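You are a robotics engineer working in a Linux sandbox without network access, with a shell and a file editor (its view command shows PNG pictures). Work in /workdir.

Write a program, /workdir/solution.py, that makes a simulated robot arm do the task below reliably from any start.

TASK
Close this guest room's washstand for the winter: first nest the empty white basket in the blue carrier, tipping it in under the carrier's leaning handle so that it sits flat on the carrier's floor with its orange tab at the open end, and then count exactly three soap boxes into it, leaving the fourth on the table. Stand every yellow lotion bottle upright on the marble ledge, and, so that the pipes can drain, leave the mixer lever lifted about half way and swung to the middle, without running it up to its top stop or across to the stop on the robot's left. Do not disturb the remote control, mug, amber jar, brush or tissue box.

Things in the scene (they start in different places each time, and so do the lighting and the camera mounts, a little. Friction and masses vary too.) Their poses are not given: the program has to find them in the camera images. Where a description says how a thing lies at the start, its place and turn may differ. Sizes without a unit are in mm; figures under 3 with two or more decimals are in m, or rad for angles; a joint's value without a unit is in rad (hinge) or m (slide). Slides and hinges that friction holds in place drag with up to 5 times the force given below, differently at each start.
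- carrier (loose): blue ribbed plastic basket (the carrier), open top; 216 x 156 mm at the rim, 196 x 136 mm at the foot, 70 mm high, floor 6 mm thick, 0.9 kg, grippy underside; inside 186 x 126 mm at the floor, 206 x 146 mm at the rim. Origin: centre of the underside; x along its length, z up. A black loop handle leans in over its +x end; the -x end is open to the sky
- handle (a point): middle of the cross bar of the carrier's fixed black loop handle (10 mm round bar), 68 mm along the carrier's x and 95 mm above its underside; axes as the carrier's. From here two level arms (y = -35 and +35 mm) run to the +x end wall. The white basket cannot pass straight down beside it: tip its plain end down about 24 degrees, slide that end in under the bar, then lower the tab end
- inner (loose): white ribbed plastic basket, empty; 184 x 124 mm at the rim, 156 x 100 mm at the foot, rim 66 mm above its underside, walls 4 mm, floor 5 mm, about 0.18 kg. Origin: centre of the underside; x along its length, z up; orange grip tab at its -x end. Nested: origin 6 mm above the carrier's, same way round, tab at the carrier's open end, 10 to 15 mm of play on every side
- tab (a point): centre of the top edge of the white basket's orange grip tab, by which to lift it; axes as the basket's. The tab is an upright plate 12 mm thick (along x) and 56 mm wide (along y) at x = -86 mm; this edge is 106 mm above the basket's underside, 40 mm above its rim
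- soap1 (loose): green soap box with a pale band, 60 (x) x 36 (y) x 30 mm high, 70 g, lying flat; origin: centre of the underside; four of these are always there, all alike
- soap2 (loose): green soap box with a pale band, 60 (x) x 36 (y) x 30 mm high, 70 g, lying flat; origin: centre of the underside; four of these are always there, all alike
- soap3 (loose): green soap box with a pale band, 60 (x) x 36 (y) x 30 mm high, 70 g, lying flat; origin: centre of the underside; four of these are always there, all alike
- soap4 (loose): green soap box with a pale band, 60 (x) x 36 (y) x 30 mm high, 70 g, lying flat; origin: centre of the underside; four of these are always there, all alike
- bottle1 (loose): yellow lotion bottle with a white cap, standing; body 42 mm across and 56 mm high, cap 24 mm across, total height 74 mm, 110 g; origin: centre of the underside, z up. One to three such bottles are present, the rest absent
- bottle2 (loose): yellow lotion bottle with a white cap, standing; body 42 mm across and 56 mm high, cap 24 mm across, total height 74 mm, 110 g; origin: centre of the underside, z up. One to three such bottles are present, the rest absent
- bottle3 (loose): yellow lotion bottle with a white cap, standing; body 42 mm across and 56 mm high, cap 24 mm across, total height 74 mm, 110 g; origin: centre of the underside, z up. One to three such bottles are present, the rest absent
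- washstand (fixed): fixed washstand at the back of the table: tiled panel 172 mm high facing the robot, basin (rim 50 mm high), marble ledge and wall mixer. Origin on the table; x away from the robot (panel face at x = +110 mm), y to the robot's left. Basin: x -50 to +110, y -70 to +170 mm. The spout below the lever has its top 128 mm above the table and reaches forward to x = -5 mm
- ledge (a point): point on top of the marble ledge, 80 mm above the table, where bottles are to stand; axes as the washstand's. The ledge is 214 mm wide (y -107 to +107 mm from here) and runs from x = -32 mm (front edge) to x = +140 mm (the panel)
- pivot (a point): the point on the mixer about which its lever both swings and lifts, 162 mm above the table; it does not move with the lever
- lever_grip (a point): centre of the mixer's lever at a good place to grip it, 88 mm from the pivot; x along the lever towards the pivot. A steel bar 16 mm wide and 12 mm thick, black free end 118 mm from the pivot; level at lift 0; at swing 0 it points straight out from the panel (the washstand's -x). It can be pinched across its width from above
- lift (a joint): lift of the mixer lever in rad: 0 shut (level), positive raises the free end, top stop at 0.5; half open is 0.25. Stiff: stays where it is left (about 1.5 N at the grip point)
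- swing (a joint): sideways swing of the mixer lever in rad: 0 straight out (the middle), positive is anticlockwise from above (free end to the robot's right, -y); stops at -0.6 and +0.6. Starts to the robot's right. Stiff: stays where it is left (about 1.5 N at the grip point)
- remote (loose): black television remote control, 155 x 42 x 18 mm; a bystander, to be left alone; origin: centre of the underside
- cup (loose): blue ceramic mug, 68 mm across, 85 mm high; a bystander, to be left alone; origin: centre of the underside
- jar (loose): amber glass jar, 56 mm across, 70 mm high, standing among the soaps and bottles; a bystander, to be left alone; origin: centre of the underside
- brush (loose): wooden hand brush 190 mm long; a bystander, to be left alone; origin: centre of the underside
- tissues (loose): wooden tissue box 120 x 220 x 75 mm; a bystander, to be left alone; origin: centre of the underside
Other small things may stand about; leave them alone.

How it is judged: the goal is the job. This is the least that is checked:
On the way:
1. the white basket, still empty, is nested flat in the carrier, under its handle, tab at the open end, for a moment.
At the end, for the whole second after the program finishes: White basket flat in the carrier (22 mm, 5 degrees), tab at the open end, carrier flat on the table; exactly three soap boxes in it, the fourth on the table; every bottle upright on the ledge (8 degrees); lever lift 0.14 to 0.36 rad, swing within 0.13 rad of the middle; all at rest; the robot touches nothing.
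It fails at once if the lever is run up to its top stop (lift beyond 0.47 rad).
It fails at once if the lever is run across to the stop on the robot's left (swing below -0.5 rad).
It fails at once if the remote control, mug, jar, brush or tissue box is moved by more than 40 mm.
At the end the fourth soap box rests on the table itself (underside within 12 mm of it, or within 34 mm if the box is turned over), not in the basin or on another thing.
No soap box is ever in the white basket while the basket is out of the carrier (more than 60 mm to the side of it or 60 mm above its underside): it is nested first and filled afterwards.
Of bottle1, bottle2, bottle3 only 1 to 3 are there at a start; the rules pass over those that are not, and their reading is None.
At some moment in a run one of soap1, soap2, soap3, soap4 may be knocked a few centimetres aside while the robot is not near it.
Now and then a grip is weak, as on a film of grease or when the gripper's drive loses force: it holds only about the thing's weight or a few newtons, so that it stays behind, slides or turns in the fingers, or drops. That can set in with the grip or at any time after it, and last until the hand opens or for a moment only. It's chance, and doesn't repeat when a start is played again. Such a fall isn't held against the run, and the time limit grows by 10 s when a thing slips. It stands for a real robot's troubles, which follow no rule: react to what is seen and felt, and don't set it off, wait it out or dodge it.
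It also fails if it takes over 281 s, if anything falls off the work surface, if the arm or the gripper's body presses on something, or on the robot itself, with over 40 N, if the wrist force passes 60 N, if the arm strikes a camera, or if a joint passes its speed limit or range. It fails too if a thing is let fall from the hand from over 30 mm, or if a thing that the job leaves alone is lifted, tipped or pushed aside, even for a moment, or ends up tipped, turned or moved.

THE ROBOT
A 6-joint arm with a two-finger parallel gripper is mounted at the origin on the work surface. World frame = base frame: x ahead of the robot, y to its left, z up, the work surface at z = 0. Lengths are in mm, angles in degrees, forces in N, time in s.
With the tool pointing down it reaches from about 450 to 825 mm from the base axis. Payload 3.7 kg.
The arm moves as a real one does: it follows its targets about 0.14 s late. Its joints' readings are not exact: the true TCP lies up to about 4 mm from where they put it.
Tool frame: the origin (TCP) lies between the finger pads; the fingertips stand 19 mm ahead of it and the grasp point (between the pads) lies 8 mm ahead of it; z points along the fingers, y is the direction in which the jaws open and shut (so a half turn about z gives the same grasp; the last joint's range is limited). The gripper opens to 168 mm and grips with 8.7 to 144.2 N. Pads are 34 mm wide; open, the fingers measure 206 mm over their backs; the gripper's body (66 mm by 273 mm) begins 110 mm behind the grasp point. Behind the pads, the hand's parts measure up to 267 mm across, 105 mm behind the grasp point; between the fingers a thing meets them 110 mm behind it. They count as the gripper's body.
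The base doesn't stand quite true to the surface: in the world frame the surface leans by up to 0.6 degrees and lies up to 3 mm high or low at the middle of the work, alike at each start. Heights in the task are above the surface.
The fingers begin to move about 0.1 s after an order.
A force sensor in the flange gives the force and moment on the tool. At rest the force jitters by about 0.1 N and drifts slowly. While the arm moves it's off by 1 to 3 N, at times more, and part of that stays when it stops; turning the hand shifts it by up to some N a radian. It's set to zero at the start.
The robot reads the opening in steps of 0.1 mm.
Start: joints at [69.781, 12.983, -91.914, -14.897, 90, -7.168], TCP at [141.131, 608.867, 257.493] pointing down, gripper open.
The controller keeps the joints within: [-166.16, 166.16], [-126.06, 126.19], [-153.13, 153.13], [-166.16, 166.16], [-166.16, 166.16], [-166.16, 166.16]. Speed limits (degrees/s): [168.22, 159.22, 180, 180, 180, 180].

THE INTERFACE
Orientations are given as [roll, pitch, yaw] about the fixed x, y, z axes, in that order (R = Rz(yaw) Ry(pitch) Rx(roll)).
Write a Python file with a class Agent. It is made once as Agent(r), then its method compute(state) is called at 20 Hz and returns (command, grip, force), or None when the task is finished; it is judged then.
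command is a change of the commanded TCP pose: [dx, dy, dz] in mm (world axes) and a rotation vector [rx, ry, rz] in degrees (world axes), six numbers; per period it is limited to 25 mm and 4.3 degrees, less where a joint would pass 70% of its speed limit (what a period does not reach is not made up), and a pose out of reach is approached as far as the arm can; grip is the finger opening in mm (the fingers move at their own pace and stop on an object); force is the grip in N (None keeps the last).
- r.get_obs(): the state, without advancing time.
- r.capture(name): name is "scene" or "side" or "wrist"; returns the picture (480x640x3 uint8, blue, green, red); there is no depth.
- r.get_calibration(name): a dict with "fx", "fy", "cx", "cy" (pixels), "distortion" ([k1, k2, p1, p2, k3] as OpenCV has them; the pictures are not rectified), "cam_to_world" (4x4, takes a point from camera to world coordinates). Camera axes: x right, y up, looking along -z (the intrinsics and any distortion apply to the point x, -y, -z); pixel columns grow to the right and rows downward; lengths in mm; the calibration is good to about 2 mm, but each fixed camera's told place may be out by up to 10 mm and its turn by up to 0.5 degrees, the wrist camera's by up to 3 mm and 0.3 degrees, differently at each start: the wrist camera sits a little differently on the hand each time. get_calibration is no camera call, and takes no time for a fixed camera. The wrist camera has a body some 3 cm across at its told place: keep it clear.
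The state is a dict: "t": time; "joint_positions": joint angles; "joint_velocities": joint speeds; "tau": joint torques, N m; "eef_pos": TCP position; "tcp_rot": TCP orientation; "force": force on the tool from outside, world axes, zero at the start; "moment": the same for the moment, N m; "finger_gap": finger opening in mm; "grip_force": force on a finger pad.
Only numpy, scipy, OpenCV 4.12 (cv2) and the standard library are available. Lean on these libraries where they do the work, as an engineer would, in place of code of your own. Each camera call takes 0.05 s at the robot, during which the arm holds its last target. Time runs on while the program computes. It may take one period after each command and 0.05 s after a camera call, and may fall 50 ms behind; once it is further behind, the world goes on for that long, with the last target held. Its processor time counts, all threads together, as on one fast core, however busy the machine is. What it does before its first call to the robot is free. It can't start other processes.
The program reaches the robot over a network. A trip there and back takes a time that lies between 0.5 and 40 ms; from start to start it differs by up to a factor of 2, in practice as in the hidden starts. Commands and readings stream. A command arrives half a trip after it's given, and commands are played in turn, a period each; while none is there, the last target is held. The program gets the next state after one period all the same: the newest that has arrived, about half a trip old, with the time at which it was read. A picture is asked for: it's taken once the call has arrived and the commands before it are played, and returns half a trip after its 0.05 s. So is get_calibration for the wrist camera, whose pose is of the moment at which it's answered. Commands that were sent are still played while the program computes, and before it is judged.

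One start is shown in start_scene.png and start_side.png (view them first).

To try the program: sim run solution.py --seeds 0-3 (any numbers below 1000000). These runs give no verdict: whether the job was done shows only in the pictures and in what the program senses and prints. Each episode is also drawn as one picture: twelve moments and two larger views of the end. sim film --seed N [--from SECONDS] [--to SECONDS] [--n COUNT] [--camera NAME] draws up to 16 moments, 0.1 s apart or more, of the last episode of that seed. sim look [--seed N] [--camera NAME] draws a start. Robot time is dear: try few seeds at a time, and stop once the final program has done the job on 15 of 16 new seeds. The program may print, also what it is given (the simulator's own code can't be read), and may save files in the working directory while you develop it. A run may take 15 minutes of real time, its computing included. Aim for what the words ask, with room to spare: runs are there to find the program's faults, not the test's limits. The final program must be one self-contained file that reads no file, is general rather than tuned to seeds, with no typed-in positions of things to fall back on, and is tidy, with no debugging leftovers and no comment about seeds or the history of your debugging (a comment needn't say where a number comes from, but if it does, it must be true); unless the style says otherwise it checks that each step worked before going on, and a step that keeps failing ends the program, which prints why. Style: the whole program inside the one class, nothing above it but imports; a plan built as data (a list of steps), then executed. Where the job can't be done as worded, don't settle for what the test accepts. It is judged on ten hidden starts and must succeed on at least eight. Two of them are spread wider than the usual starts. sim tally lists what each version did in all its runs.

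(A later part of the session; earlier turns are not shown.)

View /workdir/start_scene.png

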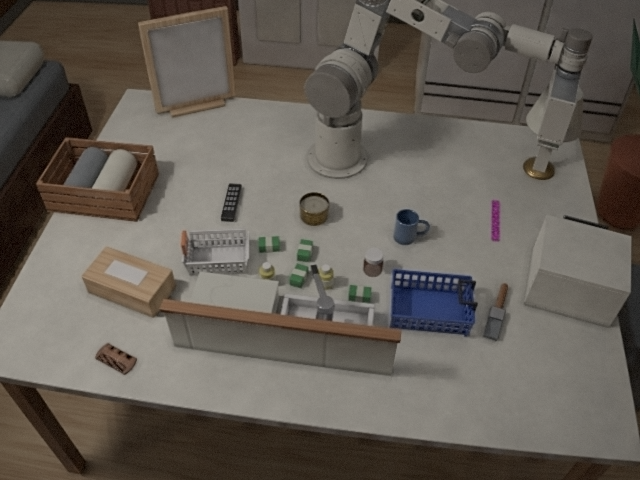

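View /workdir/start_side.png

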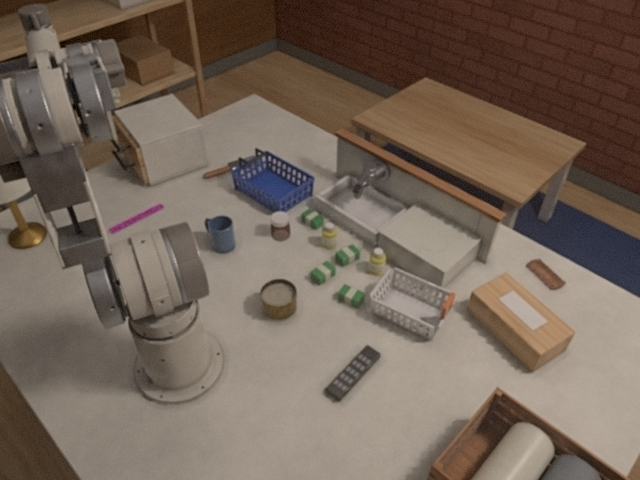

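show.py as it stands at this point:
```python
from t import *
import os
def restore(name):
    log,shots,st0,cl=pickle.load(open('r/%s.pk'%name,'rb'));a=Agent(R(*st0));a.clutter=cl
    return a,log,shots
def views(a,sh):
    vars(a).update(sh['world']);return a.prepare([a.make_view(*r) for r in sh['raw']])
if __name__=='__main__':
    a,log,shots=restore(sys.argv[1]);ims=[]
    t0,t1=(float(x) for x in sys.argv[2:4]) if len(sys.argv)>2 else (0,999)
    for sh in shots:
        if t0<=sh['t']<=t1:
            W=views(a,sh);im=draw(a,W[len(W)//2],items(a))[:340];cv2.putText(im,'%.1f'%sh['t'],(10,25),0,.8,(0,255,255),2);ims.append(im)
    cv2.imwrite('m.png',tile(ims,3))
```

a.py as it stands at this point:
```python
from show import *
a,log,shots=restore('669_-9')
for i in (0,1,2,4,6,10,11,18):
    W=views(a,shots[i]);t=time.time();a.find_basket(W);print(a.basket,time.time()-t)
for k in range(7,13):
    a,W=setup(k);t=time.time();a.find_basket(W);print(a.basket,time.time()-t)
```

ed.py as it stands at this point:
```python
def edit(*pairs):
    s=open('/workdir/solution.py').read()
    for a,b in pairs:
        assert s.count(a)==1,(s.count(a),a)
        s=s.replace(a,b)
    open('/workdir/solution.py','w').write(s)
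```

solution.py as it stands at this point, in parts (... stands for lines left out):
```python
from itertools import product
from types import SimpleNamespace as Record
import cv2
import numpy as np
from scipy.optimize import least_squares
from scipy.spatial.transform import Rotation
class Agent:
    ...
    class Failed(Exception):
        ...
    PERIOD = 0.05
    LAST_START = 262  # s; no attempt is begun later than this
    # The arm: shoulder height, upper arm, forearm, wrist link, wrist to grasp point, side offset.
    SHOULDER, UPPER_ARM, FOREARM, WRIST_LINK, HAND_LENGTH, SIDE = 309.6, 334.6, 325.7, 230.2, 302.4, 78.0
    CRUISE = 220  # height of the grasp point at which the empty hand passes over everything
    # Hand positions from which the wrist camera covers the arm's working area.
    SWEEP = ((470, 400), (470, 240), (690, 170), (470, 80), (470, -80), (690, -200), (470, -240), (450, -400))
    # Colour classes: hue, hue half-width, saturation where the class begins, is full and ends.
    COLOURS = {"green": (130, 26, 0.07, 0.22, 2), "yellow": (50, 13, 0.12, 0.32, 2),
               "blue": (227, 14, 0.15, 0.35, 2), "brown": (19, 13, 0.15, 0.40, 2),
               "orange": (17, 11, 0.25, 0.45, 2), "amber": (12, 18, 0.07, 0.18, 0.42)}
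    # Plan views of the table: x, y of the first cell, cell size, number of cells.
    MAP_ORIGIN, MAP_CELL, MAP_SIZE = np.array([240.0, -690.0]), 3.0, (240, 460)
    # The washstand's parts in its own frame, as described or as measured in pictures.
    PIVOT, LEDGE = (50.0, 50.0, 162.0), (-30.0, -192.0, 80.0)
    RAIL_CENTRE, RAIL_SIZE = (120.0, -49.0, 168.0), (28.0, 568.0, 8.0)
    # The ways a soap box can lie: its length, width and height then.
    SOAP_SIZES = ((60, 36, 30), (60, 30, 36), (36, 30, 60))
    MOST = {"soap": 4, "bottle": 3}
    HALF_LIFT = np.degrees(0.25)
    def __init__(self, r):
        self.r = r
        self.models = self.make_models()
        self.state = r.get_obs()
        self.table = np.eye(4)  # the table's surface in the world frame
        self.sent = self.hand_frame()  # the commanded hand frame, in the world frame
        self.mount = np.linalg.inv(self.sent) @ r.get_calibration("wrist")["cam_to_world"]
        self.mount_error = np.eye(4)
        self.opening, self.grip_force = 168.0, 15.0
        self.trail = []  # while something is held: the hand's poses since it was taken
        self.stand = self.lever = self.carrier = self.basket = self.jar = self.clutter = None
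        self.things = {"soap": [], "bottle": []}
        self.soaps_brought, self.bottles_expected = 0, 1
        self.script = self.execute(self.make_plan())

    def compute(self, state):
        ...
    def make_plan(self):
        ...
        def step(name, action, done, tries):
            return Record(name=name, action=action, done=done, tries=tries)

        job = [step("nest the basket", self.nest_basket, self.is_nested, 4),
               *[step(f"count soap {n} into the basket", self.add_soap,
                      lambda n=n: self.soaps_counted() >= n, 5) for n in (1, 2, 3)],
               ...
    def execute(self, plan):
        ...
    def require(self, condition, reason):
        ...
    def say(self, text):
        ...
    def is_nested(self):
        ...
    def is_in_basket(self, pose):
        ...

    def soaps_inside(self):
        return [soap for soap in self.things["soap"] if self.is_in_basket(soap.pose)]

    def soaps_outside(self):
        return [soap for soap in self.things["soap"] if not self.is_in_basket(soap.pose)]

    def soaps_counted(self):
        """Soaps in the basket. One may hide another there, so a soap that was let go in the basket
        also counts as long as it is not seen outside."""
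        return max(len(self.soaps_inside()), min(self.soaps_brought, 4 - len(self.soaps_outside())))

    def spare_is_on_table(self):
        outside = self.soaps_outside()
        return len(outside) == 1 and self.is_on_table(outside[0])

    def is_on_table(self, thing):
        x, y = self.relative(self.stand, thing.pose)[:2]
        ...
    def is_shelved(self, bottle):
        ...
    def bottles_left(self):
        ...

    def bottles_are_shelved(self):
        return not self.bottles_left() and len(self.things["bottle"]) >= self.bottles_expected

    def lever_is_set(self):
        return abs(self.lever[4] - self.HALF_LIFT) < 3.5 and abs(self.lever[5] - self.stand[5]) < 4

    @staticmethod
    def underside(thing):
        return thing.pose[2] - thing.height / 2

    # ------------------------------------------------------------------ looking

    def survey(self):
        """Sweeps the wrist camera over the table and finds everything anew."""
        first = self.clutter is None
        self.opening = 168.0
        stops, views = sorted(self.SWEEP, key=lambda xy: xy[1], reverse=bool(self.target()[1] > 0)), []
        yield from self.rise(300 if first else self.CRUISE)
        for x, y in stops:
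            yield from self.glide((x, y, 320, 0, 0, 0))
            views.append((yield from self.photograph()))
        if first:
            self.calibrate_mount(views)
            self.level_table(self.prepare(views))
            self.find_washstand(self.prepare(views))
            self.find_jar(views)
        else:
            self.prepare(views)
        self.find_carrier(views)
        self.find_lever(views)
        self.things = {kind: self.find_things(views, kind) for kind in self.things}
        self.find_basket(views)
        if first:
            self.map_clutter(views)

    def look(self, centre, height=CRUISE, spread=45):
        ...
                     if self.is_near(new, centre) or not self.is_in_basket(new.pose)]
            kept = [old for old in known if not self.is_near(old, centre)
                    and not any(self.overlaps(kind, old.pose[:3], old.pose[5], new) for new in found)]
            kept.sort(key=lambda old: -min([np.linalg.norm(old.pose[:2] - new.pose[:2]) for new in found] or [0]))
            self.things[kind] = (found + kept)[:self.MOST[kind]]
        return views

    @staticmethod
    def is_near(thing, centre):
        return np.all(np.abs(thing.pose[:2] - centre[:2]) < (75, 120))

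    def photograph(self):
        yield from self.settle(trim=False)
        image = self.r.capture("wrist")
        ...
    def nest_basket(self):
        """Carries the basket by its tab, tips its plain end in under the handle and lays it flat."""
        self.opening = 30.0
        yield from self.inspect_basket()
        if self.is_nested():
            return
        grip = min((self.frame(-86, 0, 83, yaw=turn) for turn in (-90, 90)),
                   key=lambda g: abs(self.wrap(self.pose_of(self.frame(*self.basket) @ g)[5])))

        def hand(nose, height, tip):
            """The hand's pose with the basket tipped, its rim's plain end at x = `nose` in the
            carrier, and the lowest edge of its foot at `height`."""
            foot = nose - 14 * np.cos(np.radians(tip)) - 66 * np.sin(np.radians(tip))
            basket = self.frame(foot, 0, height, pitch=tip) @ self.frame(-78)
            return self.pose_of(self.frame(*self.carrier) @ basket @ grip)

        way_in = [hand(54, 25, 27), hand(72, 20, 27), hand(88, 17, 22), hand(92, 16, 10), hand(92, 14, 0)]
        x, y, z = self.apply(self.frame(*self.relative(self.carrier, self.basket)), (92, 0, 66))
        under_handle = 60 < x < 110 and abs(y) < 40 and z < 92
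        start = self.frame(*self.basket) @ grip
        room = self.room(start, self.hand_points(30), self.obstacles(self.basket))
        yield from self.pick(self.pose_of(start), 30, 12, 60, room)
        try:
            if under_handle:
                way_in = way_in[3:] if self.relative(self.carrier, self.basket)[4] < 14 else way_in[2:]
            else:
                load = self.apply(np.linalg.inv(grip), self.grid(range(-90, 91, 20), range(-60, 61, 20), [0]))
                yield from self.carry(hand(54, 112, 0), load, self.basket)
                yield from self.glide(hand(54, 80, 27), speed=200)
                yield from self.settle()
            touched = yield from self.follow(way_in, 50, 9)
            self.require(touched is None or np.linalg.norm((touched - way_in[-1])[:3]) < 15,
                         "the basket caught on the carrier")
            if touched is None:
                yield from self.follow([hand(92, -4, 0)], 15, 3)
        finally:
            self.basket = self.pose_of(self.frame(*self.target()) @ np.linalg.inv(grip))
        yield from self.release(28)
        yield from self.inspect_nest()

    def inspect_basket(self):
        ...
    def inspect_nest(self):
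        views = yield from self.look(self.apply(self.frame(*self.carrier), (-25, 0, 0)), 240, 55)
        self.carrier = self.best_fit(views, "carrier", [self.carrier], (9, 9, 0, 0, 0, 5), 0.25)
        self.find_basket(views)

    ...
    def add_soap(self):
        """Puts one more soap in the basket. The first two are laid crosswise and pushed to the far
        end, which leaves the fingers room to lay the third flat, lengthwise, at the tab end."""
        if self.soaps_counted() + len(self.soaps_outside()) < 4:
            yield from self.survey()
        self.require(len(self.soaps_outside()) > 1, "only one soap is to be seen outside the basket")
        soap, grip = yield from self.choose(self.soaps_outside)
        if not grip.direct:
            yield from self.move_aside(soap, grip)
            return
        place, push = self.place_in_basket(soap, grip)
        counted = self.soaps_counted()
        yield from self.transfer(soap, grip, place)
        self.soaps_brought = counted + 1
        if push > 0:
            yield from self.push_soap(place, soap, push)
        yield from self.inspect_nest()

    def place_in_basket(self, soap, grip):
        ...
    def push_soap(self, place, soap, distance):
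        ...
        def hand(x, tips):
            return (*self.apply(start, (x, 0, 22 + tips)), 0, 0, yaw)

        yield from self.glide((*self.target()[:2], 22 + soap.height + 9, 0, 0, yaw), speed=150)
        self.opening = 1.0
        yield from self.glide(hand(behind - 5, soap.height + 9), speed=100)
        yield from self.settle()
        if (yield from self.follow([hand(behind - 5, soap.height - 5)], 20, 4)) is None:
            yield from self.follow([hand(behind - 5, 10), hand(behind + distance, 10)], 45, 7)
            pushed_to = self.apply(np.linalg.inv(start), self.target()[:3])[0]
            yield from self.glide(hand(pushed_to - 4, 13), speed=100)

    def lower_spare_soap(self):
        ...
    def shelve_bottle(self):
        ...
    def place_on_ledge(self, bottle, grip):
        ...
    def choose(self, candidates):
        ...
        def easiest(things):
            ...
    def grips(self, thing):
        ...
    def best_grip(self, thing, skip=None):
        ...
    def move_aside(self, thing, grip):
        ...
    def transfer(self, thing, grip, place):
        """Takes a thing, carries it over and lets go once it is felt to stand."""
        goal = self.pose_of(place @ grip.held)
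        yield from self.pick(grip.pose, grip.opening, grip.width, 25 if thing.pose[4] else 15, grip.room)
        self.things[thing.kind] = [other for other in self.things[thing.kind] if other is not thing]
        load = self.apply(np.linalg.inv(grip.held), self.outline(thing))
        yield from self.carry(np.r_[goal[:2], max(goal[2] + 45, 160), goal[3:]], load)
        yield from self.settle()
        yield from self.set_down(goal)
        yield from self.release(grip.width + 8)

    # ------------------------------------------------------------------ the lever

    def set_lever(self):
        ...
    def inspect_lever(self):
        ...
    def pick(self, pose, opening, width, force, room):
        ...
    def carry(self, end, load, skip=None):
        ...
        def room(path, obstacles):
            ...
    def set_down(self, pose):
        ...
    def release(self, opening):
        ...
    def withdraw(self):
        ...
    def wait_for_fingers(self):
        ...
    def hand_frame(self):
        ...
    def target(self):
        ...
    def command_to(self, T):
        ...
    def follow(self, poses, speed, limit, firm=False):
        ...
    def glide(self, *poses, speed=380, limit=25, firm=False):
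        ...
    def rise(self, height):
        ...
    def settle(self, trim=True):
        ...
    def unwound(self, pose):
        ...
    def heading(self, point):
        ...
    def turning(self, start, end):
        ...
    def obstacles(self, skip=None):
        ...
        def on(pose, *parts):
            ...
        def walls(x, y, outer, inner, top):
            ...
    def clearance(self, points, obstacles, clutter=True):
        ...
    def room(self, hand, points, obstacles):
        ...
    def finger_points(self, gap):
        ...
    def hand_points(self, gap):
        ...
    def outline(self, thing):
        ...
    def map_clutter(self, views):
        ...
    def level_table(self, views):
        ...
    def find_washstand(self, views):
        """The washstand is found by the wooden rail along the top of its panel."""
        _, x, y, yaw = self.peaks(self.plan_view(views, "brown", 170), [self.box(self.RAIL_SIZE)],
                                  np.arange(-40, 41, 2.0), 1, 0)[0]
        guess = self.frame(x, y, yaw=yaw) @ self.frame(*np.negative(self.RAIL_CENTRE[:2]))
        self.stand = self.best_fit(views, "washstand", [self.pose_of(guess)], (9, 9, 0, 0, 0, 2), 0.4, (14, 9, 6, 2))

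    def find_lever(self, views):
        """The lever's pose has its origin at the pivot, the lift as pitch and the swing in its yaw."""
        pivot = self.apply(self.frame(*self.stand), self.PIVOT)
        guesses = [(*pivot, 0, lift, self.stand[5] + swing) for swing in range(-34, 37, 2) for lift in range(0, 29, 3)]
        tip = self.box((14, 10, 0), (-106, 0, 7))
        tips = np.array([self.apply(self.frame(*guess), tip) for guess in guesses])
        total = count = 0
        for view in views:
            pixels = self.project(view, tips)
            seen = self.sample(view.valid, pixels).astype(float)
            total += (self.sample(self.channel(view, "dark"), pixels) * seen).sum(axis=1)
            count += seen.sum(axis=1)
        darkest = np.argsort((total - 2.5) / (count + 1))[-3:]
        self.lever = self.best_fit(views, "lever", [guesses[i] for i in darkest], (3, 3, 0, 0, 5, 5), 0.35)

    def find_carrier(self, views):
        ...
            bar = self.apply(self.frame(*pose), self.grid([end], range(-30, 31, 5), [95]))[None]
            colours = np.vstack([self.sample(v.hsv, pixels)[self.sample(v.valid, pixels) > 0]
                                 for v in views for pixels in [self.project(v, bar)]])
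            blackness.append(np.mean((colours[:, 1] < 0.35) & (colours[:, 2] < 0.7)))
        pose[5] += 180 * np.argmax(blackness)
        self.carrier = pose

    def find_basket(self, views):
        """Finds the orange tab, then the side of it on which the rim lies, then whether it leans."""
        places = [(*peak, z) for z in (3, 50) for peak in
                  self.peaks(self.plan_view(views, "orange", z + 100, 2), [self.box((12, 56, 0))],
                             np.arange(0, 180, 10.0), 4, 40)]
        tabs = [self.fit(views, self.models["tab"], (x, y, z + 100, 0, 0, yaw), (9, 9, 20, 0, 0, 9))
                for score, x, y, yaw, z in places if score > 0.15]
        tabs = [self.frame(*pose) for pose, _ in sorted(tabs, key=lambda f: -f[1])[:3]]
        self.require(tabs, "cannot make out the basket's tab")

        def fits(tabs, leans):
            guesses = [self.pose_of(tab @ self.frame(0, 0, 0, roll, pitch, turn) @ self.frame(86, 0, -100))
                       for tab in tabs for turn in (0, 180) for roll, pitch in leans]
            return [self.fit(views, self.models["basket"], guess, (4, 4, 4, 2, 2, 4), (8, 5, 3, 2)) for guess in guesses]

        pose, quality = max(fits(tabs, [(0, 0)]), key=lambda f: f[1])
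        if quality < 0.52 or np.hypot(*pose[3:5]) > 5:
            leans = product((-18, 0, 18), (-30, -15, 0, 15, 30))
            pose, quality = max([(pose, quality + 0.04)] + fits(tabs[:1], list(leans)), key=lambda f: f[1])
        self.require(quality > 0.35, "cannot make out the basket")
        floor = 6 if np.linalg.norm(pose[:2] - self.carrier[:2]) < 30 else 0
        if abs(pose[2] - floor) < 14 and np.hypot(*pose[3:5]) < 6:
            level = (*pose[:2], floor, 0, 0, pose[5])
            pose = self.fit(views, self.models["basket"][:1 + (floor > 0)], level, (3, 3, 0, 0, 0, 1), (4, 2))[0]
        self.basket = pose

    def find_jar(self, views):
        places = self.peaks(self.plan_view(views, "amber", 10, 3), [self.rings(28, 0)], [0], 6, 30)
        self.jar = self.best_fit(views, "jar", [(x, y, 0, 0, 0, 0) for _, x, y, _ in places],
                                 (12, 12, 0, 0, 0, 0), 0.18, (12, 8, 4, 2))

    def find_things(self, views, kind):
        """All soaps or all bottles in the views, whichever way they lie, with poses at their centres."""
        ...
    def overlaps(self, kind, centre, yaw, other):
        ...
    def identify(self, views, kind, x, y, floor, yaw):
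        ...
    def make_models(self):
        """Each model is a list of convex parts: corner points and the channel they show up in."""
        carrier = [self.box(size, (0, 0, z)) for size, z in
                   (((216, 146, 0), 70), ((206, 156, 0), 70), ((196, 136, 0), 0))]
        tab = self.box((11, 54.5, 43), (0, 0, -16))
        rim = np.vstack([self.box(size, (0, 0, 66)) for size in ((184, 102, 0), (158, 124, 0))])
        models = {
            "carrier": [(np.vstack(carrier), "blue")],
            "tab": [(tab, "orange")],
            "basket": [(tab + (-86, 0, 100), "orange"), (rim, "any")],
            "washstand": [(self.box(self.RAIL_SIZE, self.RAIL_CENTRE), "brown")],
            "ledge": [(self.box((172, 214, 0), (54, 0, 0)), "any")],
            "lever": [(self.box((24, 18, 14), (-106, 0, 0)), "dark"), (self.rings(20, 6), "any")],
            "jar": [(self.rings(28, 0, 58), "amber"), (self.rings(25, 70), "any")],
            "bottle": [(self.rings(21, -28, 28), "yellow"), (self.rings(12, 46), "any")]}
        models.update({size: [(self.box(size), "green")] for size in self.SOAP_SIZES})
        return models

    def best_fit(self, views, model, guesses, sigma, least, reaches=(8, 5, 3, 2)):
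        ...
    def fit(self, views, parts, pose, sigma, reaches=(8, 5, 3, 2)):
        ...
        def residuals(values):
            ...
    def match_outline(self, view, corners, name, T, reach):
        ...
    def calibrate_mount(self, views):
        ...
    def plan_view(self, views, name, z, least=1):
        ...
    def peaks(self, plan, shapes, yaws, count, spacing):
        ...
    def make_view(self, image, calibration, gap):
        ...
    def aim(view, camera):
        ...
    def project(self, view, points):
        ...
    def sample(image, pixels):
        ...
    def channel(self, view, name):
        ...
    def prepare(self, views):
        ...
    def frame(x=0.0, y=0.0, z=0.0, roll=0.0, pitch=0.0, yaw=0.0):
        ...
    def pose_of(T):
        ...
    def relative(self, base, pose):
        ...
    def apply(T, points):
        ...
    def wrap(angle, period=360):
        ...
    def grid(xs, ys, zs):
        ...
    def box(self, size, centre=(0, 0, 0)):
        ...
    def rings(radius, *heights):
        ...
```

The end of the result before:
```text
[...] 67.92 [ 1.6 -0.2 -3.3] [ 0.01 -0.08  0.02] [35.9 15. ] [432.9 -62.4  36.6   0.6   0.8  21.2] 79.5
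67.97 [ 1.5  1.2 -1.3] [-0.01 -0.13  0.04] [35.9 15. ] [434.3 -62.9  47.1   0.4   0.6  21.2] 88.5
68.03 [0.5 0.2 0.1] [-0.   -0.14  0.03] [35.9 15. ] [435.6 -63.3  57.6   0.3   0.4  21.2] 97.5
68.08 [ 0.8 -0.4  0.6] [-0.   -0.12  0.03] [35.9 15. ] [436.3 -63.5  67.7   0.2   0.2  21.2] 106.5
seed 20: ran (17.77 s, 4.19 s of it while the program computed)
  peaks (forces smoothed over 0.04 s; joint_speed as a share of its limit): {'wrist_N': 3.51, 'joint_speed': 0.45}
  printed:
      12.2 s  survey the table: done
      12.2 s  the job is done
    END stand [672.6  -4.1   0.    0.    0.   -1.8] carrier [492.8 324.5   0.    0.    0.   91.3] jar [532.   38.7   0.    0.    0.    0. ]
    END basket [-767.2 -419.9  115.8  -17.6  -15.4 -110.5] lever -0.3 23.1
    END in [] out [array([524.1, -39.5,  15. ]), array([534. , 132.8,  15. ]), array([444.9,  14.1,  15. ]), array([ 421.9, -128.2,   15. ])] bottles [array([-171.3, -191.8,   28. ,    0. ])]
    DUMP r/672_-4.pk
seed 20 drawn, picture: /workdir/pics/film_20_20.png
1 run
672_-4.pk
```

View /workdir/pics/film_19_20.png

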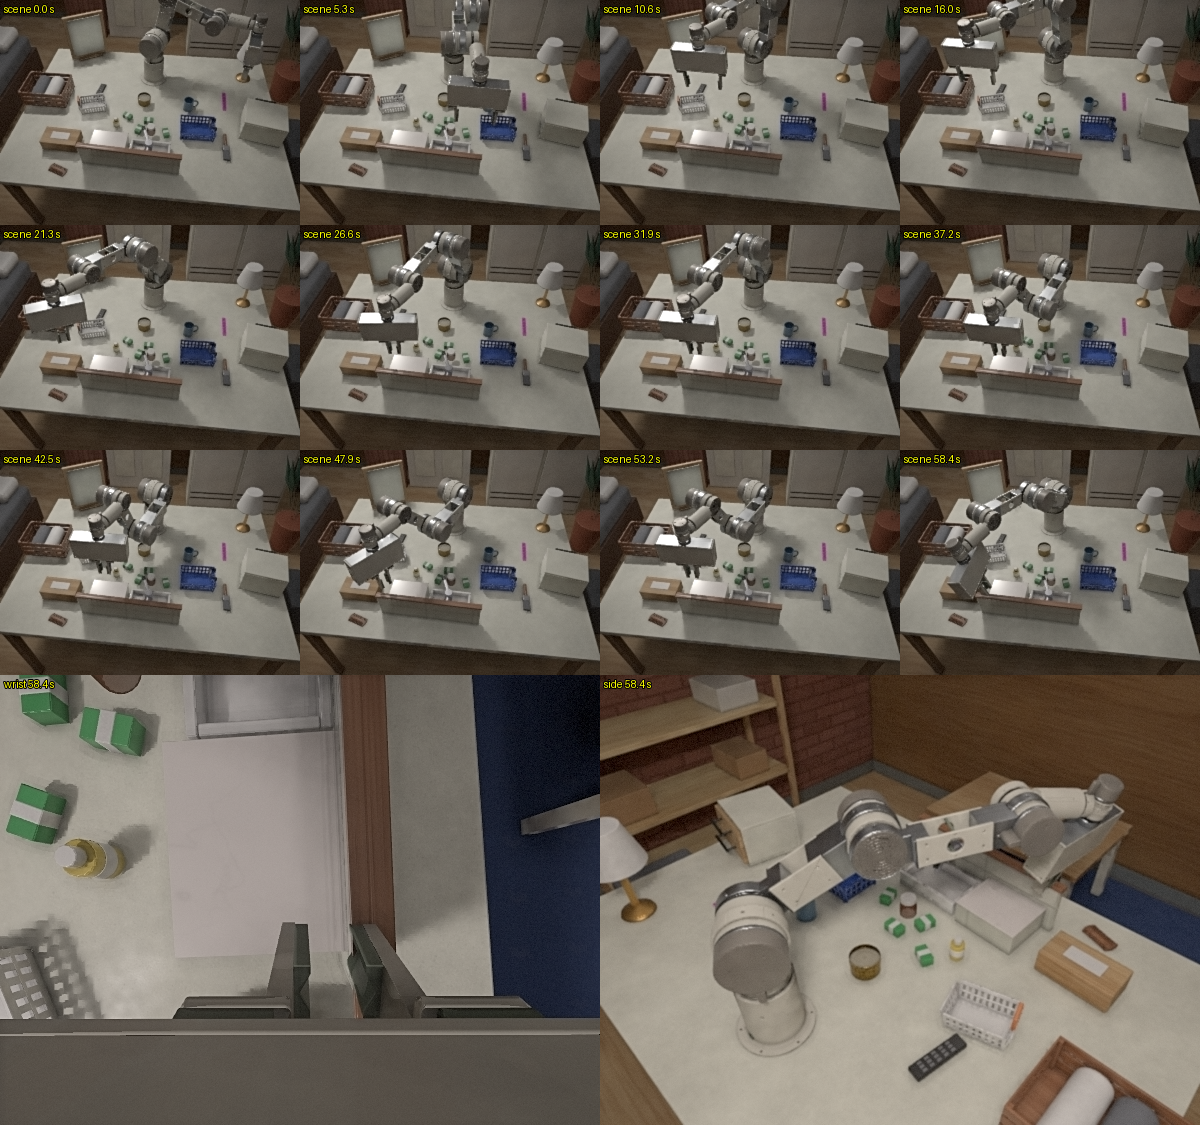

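```bash
cd /workdir; cat > a.py <<'E'
from show import *
ims=[]
for n,i in (('672_-4',0),('655_77',1),('663_92',0)):
    a,log,shots=restore(n);W=views(a,shots[i]);print(n,a.basket)
    for z in (3,50):
        for s,x,y,yaw in a.peaks(a.plan_view(W,'orange',z+100,2),[a.box((12,56,0))],np.arange(0,180,10.),4,40):
            print(z,round(s,2),x,y,yaw,*a.fit(W,a.models['tab'],(x,y,z+100,0,0,yaw),(9,9,20,0,0,9)))
    ims+=[draw(a,v,items(a))[:360] for v in {'672_-4':W[-2:],'655_77':W,'663_92':W[1:4:2]}[n]]+[cv2.resize(np.dstack([(a.plan_view(W,'orange',100,2)*255).astype('uint8').T[::-1,::-1]]*3),(640,360))]
cv2.imwrite('m.png',tile(ims,3))
E
python3 a.py
```

View /workdir/m.png

```text
672_-4 [ 929.5 -433.3  115.8  -17.6  -15.4  -19.3]
3 0.26 399.0 -423.0 110.0 [ 399. -423.  103.    0.    0.  110.] 0.0
3 0.26 798.0 132.0 30.0 [796.8 132.6  96.1   0.    0.   26. ] 0.22105263157894736
3 0.24 798.0 -117.0 0.0 [ 807.3 -114.1   86.5    0.     0.     3.7] 0.1188118811881188
3 0.24 846.0 -423.0 160.0 [ 840.9 -390.1  152.9    0.     0.   161.2] 0.5645161290322581
50 0.29 795.0 93.0 20.0 [794.3  91.5 154.1   0.    0.   20.6] 0.27927927927927926
50 0.29 798.0 -78.0 0.0 [797.7 -30.  193.1   0.    0.   -2.5] 0.3203125
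50 0.26 798.0 -33.0 0.0 [797.4  -7.8 203.7   0.    0.   -2.3] 0.3484848484848485
50 0.26 840.0 -393.0 160.0 [ 838.3 -376.3  172.5    0.     0.   161.6] 0.5303030303030303
655_77 [ 453.7 -378.8   -6.5   -6.8    0.7   77.4]
3 0.7 432.0 -459.0 80.0 [ 430.6 -460.4   97.     0.     0.    77.4] 0.8018867924528302
3 0.41 351.0 -582.0 90.0 [ 354.8 -575.5  109.1    0.     0.    90.6] 0.37142857142857144
3 0.23 279.0 -582.0 90.0 [ 273.1 -588.4   90.     0.     0.    90.4] 0.45614035087719296
3 0.18 381.0 -555.0 160.0 [ 382.5 -558.   112.6    0.     0.   156.8] 0.2542372881355932
50 0.28 432.0 -441.0 80.0 [ 430.6 -460.6   96.3    0.     0.    77.4] 0.8207547169811321
50 0.25 309.0 -549.0 90.0 [ 310.9 -548.9  149.5    0.     0.    90.3] 0.3787878787878788
50 0.24 348.0 -579.0 90.0 [ 369.  -559.8  201.1    0.     0.    89.3] 0.35766423357664234
50 0.22 387.0 -570.0 0.0 [ 389.6 -574.5  161.8    0.     0.     0.4] 0.381294964028777
663_92 [ 558.3 -371.1    0.     0.     0.    81. ]
3 0.67 546.0 -456.0 80.0 [ 544.9 -457.5   96.1    0.     0.    80.6] 0.7171717171717171
3 0.31 618.0 492.0 70.0 [607.9 520.1  61.1   0.    0.   67.9] 0.2746478873239437
3 0.28 285.0 -582.0 90.0 [ 277.1 -573.8  118.2    0.     0.    91. ] 0.4444444444444444
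3 0.27 774.0 -120.0 0.0 [ 771.6 -127.   143.2    0.     0.    -1.4] 0.5
50 0.31 780.0 -81.0 170.0 [781.4 -83.4 141.    0.    0.  159.5] 0.17592592592592593
50 0.29 552.0 -426.0 80.0 [ 544.9 -457.5   96.1    0.     0.    80.5] 0.7171717171717171
50 0.27 783.0 96.0 10.0 [781.7 102.3 137.5   0.    0.   24. ] 0.27102803738317754
50 0.25 315.0 -558.0 90.0 [ 281.7 -571.1  124.2    0.     0.    90.7] 0.4666666666666667
```

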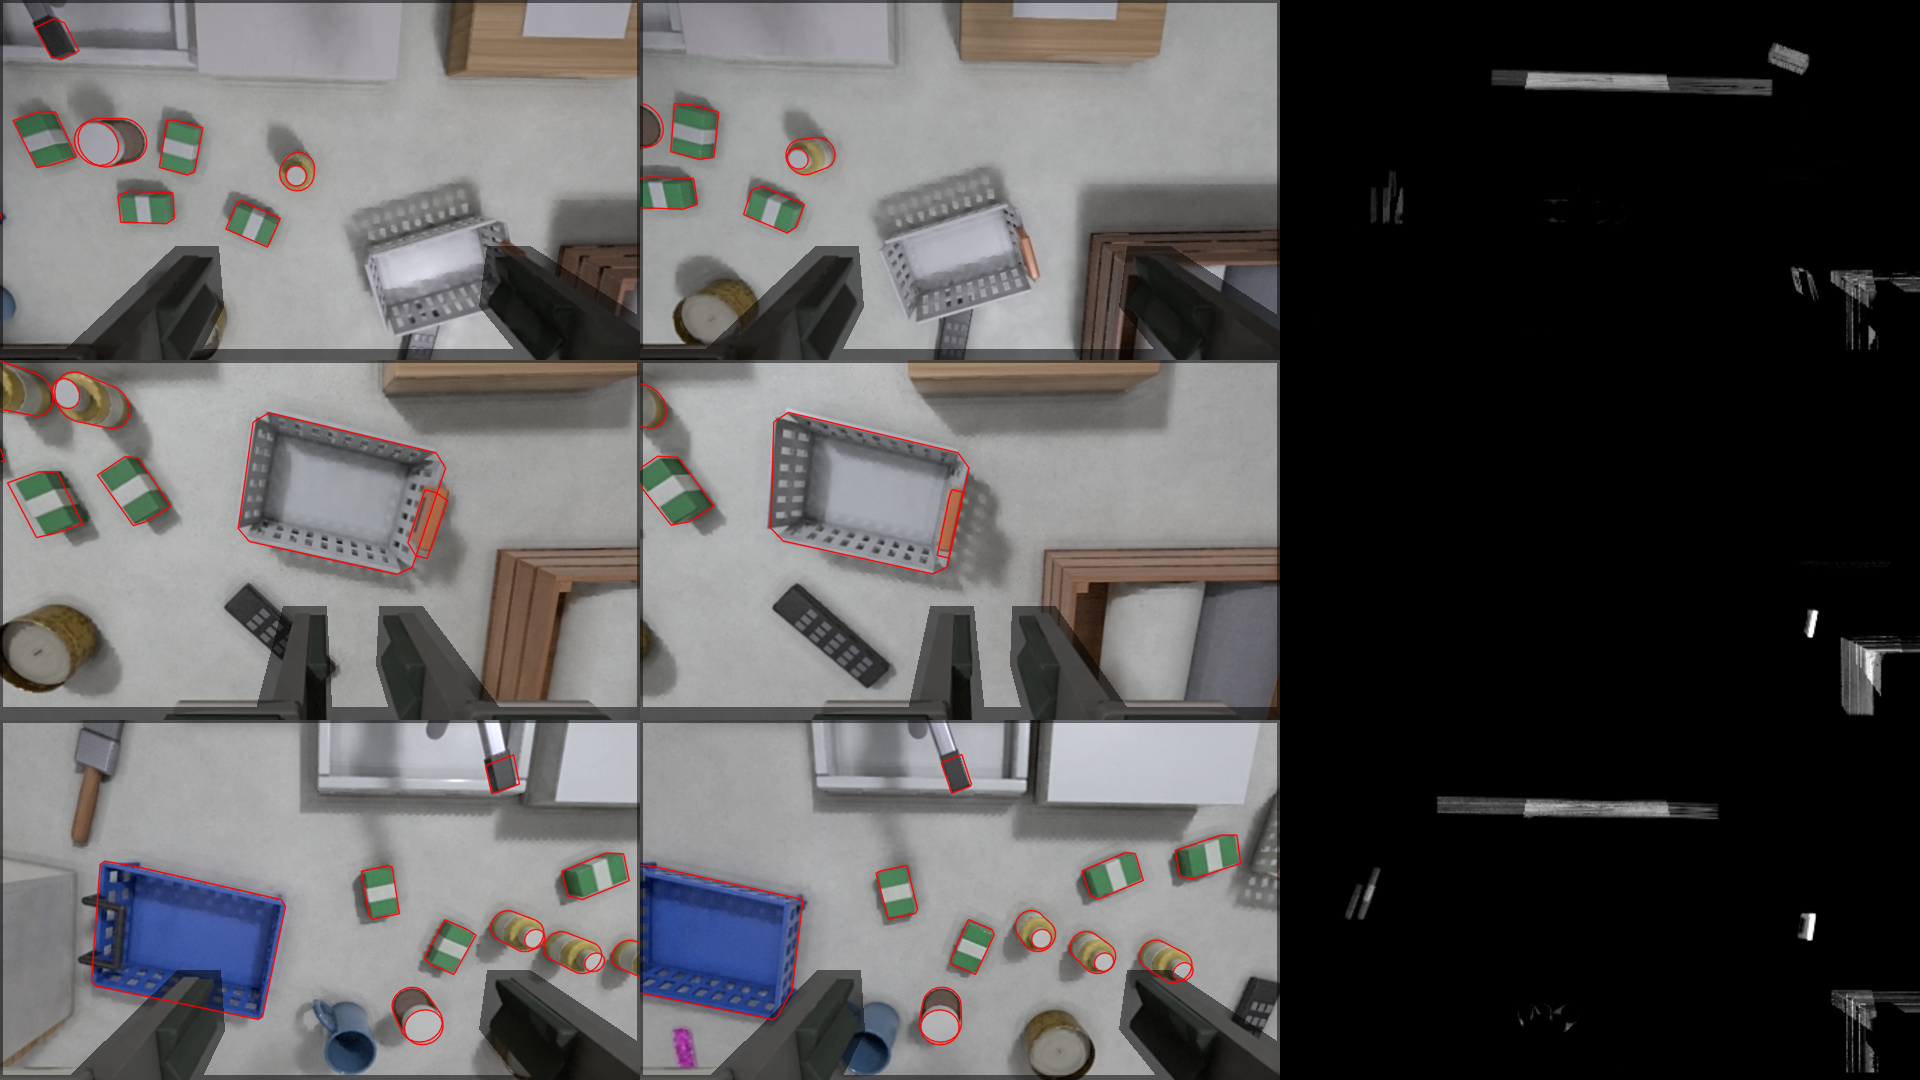

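```bash
cd /workdir; python3 - <<'E'
from ed import edit
s=open('solution.py').read()
def sec(a,b): return s[s.index(a):s.index(b)]
edit(
(sec("    SWEEP =","    # Colour classes"),"    SWEEP = ((450, 400), (450, 240), (690, 170), (450, 80), (450, -80), (690, -200),\n             (540, -360), (400, -250), (370, -410))\n"),
("stops, views = sorted(self.SWEEP, key=lambda xy: xy[1], reverse=bool(self.target()[1] > 0)), []","stops, views = self.SWEEP[::1 if self.target()[1] > 0 else -1], []"),
('"orange": (17, 11, 0.25, 0.45, 2)','"orange": (17, 12, 0.15, 0.35, 2)'),
("self.soaps_brought, self.bottles_expected = 0, 1","self.bottles_expected, self.basket_handled = 1, False"),
(sec("    def soaps_counted","    def spare_is_on"),""),
("self.soaps_counted() >= n","len(self.soaps_inside()) >= n"),
("if self.soaps_counted() + len(self.soaps_outside()) < 4:",'if len(self.things["soap"]) < 4:'),
("        counted = self.soaps_counted()\n",""),("        self.soaps_brought = counted + 1\n",""),
('''        self.things = {kind: self.find_things(views, kind) for kind in self.things}
        self.find_basket(views)
''','''        self.find_basket(views)
        self.update_things(views)
'''),
(sec("        self.prepare(views)\n        for kind, known","    @staticmethod\n    def is_near"),
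'''        self.update_things(self.prepare(views), centre)
        return views

    def update_things(self, views, centre=None):
        """Replaces the soaps and bottles known around `centre` (or anywhere) by those now seen. Soaps
        in the basket hide each other, so they are remembered, and read only from straight above."""
        for kind, known in self.things.items():
            found = [new for new in self.find_things(views, kind)
                     if not self.is_in_basket(new.pose) or centre is None or self.is_near(new, centre)]
            kept = [old for old in known
                    if (self.is_in_basket(old.pose) or not (centre is None or self.is_near(old, centre)))
                    and not any(self.overlaps(kind, old.pose[:3], old.pose[5], new)
                                and abs(old.pose[2] - new.pose[2]) < 24 for new in found)]
            kept.sort(key=lambda old: -min([np.linalg.norm(old.pose[:2] - new.pose[:2]) for new in found] or [0]))
            self.things[kind] = (found + kept)[:self.MOST[kind]]

'''),
("        yield from self.release(grip.width + 8)\n","""        yield from self.release(grip.width + 8)
        thing.pose = self.pose_of(self.frame(*self.target()) @ np.linalg.inv(grip.held))
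        thing.pose[3:5] = 0, 90 * (thing.pose[4] > 45)
        self.things[thing.kind].append(thing)
"""),
("            yield from self.glide(hand(pushed_to - 4, 13), speed=100)\n","            soap.pose[:2] = self.apply(start, (pushed_to - behind, 0, 0))[:2]\n            yield from self.glide(hand(pushed_to - 4, 13), speed=100)\n"),
("        yield from self.pick(self.pose_of(start), 30, 12, 60, room)\n","        self.require(room > -15, \"the tab cannot be reached\")\n        self.basket_handled = True\n        yield from self.pick(self.pose_of(start), 30, 12, 60, room)\n"),
(sec("    def find_basket(","    def find_jar("),
'''    def find_basket(self, views):
        """Finds the orange tab, then the side of it on which the rim lies. Once the basket has been
        handled it may also have come to lean on something."""
        places = [(*peak, z) for z in ((100, 150) if self.basket_handled else (100,)) for peak in
                  self.peaks(self.plan_view(views, "orange", z, 2) * self.in_front, [self.box((12, 56, 0))],
                             np.arange(0, 180, 10.0), 5, 40)]
        tabs = [self.fit(views, self.models["tab"], (x, y, z, 0, 0, yaw), (9, 9, 20 * self.basket_handled, 0, 0, 9))
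                for score, x, y, yaw, z in places if score > 0.15]
        tabs = [self.frame(*pose) for pose, _ in sorted(tabs, key=lambda f: -f[1])[:4]]
        self.require(tabs, "cannot make out the basket's tab")

        def guesses(tabs, leans):
            return [self.pose_of(tab @ self.frame(0, 0, 0, roll, pitch, turn) @ self.frame(86, 0, -100))
                    for tab in tabs for turn in (0, 180) for roll, pitch in leans]

        fits = []
        for guess in guesses(tabs, [(0, 0)]):
            guess[2] = 6 if np.linalg.norm(guess[:2] - self.carrier[:2]) < 30 else 0
            fits.append(self.fit(views, self.models["basket"], guess, (4, 4, 0, 0, 0, 4), (6, 4, 2, 2)))
        if self.basket_handled and max(quality for _, quality in fits) < 0.5:
            for guess in guesses(tabs[:1], list(product((-18, 0, 18), (-30, -15, 0, 15, 30)))):
                pose, quality = self.fit(views, self.models["basket"], guess, (4, 4, 4, 3, 3, 4), (8, 4, 2, 2))
                fits.append((pose, quality - 0.08))
        pose, quality = max(fits, key=lambda f: f[1])
        self.require(quality > 0.3, "cannot make out the basket")
        self.basket = pose

'''),
("0.4, (14, 9, 6, 2))\n","""0.4, (14, 9, 6, 2))
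        cells = np.dstack(np.meshgrid(*map(np.arange, self.MAP_SIZE))) * self.MAP_CELL + self.MAP_ORIGIN
        ahead = self.frame(*self.stand)[:2, 0]
        self.in_front = ((cells - self.stand[:2]) @ ahead < 70).astype(np.float32)
"""),
("self.jar = self.clutter = None","self.jar = None\n        self.in_front = self.clutter = None  # plan views: before the panel; distance to clutter"),
("        rim = np.vstack([self.box(size, (0, 0, 66)) for size in ((184, 102, 0), (158, 124, 0))])\n",
 "        rims = [np.vstack([self.box(size, (0, 0, 66)) for size in ((184 - wall, 102, 0), (158, 124 - wall, 0))])\n                for wall in (0, 8)]\n"),
('"orange"), (rim, "any")]','"orange")] + [(rim, "any") for rim in rims]'),
("(3, 3, 0, 0, 5, 5), 0.35","(3, 3, 3, 0, 5, 5), 0.3"),
('self.plan_view(views, "amber", 10, 3), [self.rings(28, 0)], [0], 6, 30','self.plan_view(views, "amber", 10, 3) * self.in_front, [self.rings(28, 0)], [0], 6, 30'),
)
E
cat > a.py <<'E'
from show import *
import glob
of=Agent.fit
def fit(s,V,parts,*A,**K):
    r=of(s,V,parts,*A,**K)
    if parts is s.models['basket']: s.qs.append(round(r[1],2))
    return r
Agent.fit=fit;Agent.qs=[]
def go(a,W,tag):
    a.qs=[];t=time.time()
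    try: a.find_basket(W);print(tag,a.basket,sorted(a.qs)[::-1][:6],len(a.qs),round(time.time()-t,1),a.fit(W,a.models['tab'],a.pose_of(a.frame(*a.basket)@a.frame(-86,0,100)),(5,5,9,0,0,5)))
    except a.Failed as e: print(tag,e,a.qs)
for f in sorted(glob.glob('r/*.pk')):
    a,log,shots=restore(f[2:-3]);print(f)
    a.find_washstand(views(a,shots[0]))
    for i,sh in enumerate(shots[:3]):
        W=views(a,sh);a.basket_handled=i==2;go(a,W,i)
    for sh in shots[:1]+shots[-3:]:
        W=views(a,sh)
        a.find_lever(W);print('   lever',a.relative(a.stand,a.lever))
for k in range(7,13):
    a,W=setup(k);go(a,W,k)
E
python3 a.py
```

```text
r/655_77.pk
0 [ 450.6 -376.4    0.     0.     0.    77.5] [0.53, 0.48, 0.25, 0.24, 0.21, 0.19] 8 0.5 (array([ 431.1, -463.6,   89.9,    0. ,    0. ,   77.3]), 0.8333333333333334)
1 [ 449.9 -375.9    0.     0.     0.    77.4] [0.67, 0.34, 0.24, 0.16, 0.15, 0.13] 8 0.3 (array([ 431. , -460. ,  100.3,    0. ,    0. ,   77.5]), 0.8504672897196262)
2 [506.3 318.8   6.    0.    0.   77.5] [0.74, 0.74, 0.28, 0.26, 0.26, 0.25] 8 0.5 (array([487.8, 234.7, 102.2,   0. ,   0. ,  77.7]), 0.7636363636363637)
   lever [ 51.4  50.5 162.8   0.    0.3  14.3]
   lever [ 51.1  51.8 161.2   0.   -1.1  15.3]
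   lever [ 50.3  51.9 162.6  -0.   16.   -0.2]
   lever [ 51.   50.5 164.9   0.   14.6  -0.9]
r/663_92.pk
0 [ 559.1 -371.6    0.     0.     0.    80.9] [0.74, 0.42, 0.34, 0.29, 0.15, 0.13] 8 0.5 (array([ 545.1, -458.1,   95.8,    0. ,    0. ,   81.1]), 0.8181818181818182)
1 [ 558.1 -372.3    0.     0.     0.    80.9] [0.77, 0.47, 0.41, 0.31, 0.23, 0.18] 8 0.3 (array([ 544.5, -457.3,  100.4,    0. ,    0. ,   80.9]), 0.8148148148148148)
2 [438.5 428.2   6.    0.    0.   76.9] [0.7, 0.7, 0.34, 0.34, 0.22, 0.2] 8 0.5 (array([419.5, 344.9, 101. ,   0. ,   0. ,  77.2]), 0.7727272727272727)
   lever [ 50.8  50.4 161.7   0.    0.2  20.9]
   lever [ 50.7  50.8 160.4   0.    1.   22.1]
   lever [ 50.   51.1 161.9  -0.   12.7  -0.1]
   lever [ 50.9  50.9 165.5   0.   11.7  -0.4]
r/669_-9.pk
0 [ 462.  -429.     0.     0.     0.    74.7] [0.54, 0.3, 0.29, 0.25, 0.24, 0.21] 8 0.5 (array([ 437.9, -513.6,   94.8,    0. ,    0. ,   75.3]), 0.7731958762886598)
1 [ 460.5 -429.     0.     0.     0.    74.9] [0.65, 0.43, 0.24, 0.23, 0.21, 0.2] 8 0.4 (array([ 437.6, -512.3,   98.5,    0. ,    0. ,   75. ]), 0.8867924528301887)
2 [518.  296.9   6.    0.    0.   83. ] [0.75, 0.75, 0.59, 0.43, 0.3, 0.28] 8 0.5 (array([507.9, 211.5, 103.4,   0. ,   0. ,  82.9]), 0.7727272727272727)
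   lever [ 49.6  51.2 162.9   0.   -0.1  15.8]
   lever [ 49.4  50.9 164.4   0.   -1.5  16.5]
   lever [ 49.2  51.  164.9   0.   10.1   0.1]
   lever [ 49.3  50.8 162.6   0.   14.2  -0.5]
r/669_11.pk
0 [ 483.6 -275.9    0.     0.     0.   102.5] [0.64, 0.23, 0.19, 0.16, 0.15, 0.15] 8 0.5 (array([ 502.7, -360.2,   97.7,    0. ,    0. ,  102.9]), 0.7619047619047619)
1 [ 482.7 -275.9    0.     0.     0.   102.4] [0.73, 0.38, 0.25, 0.24, 0.22, 0.19] 8 0.3 (array([ 501.2, -360. ,  101.5,    0. ,    0. ,  103.1]), 0.8425925925925926)
2 [471.3 320.7   6.    0.    0.   96.1] [0.75, 0.75, 0.29, 0.28, 0.28, 0.28] 8 0.5 (array([480.3, 235.5, 102.3,   0. ,   0. ,  96.2]), 0.7272727272727273)
   lever [ 51.2  51.4 161.2   0.    1.   22.3]
   lever [ 50.6  51.6 160.6  -0.   -1.   23.2]
   lever [ 49.9  51.7 162.   -0.   14.8   0.3]
   lever [ 50.4  50.7 160.3  -0.   17.5  -0.6]
r/672_-4.pk
0 [ 360.1 -378.1    0.     0.     0.   107.2] [0.61, 0.5, 0.25, 0.23, 0.19, 0.16] 8 0.6 (array([ 382.4, -461.6,   92.7,    0. ,    0. ,  107.7]), 0.7971014492753623)
   lever [ 49.7  51.8 162.3   0.   -0.4  23. ]
   lever [ 49.7  51.8 162.3   0.   -0.4  23. ]
7 [ 372.4 -348.6    0.     0.     0.    87.6] [0.64, 0.23, 0.21, 0.19, 0.17, 0.14] 8 0.4 (array([ 355.4, -439.3,   77.6,    0. ,    0. ,   88.4]), 0.8444444444444444)
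8 [ 493.9 -311.3    0.     0.     0.    79.7] [0.49, 0.29, 0.24, 0.19, 0.18, 0.11] 8 0.5 (array([ 475.3, -399.2,   92.8,    0. ,    0. ,   80.3]), 0.8369565217391305)
9 [ 462.  -428.9    0.     0.     0.    74.6] [0.56, 0.33, 0.3, 0.29, 0.22, 0.2] 8 0.5 (array([ 439.7, -511. ,   98.7,    0. ,    0. ,   76.4]), 0.7171717171717171)
10 [ 521.1 -327.1    0.     0.     0.   101.9] [0.69, 0.28, 0.23, 0.18, 0.16, 0.13] 8 0.4 (array([ 538.3, -412.9,   96.6,    0. ,    0. ,  102.6]), 0.9565217391304348)
11 [ 510.6 -338.5    0.     0.     0.    77.7] [0.58, 0.44, 0.26, 0.22, 0.18, 0.18] 8 0.5 (array([ 490.4, -426.2,   92.5,    0. ,    0. ,   77.8]), 0.9072164948453608)
12 [ 439.6 -408.7    0.     0.     0.    77.3] [0.68, 0.29, 0.26, 0.17, 0.17, 0.16] 8 0.5 (array([ 420.1, -494.1,   98.2,    0. ,    0. ,   78.6]), 0.6987951807228916)
```

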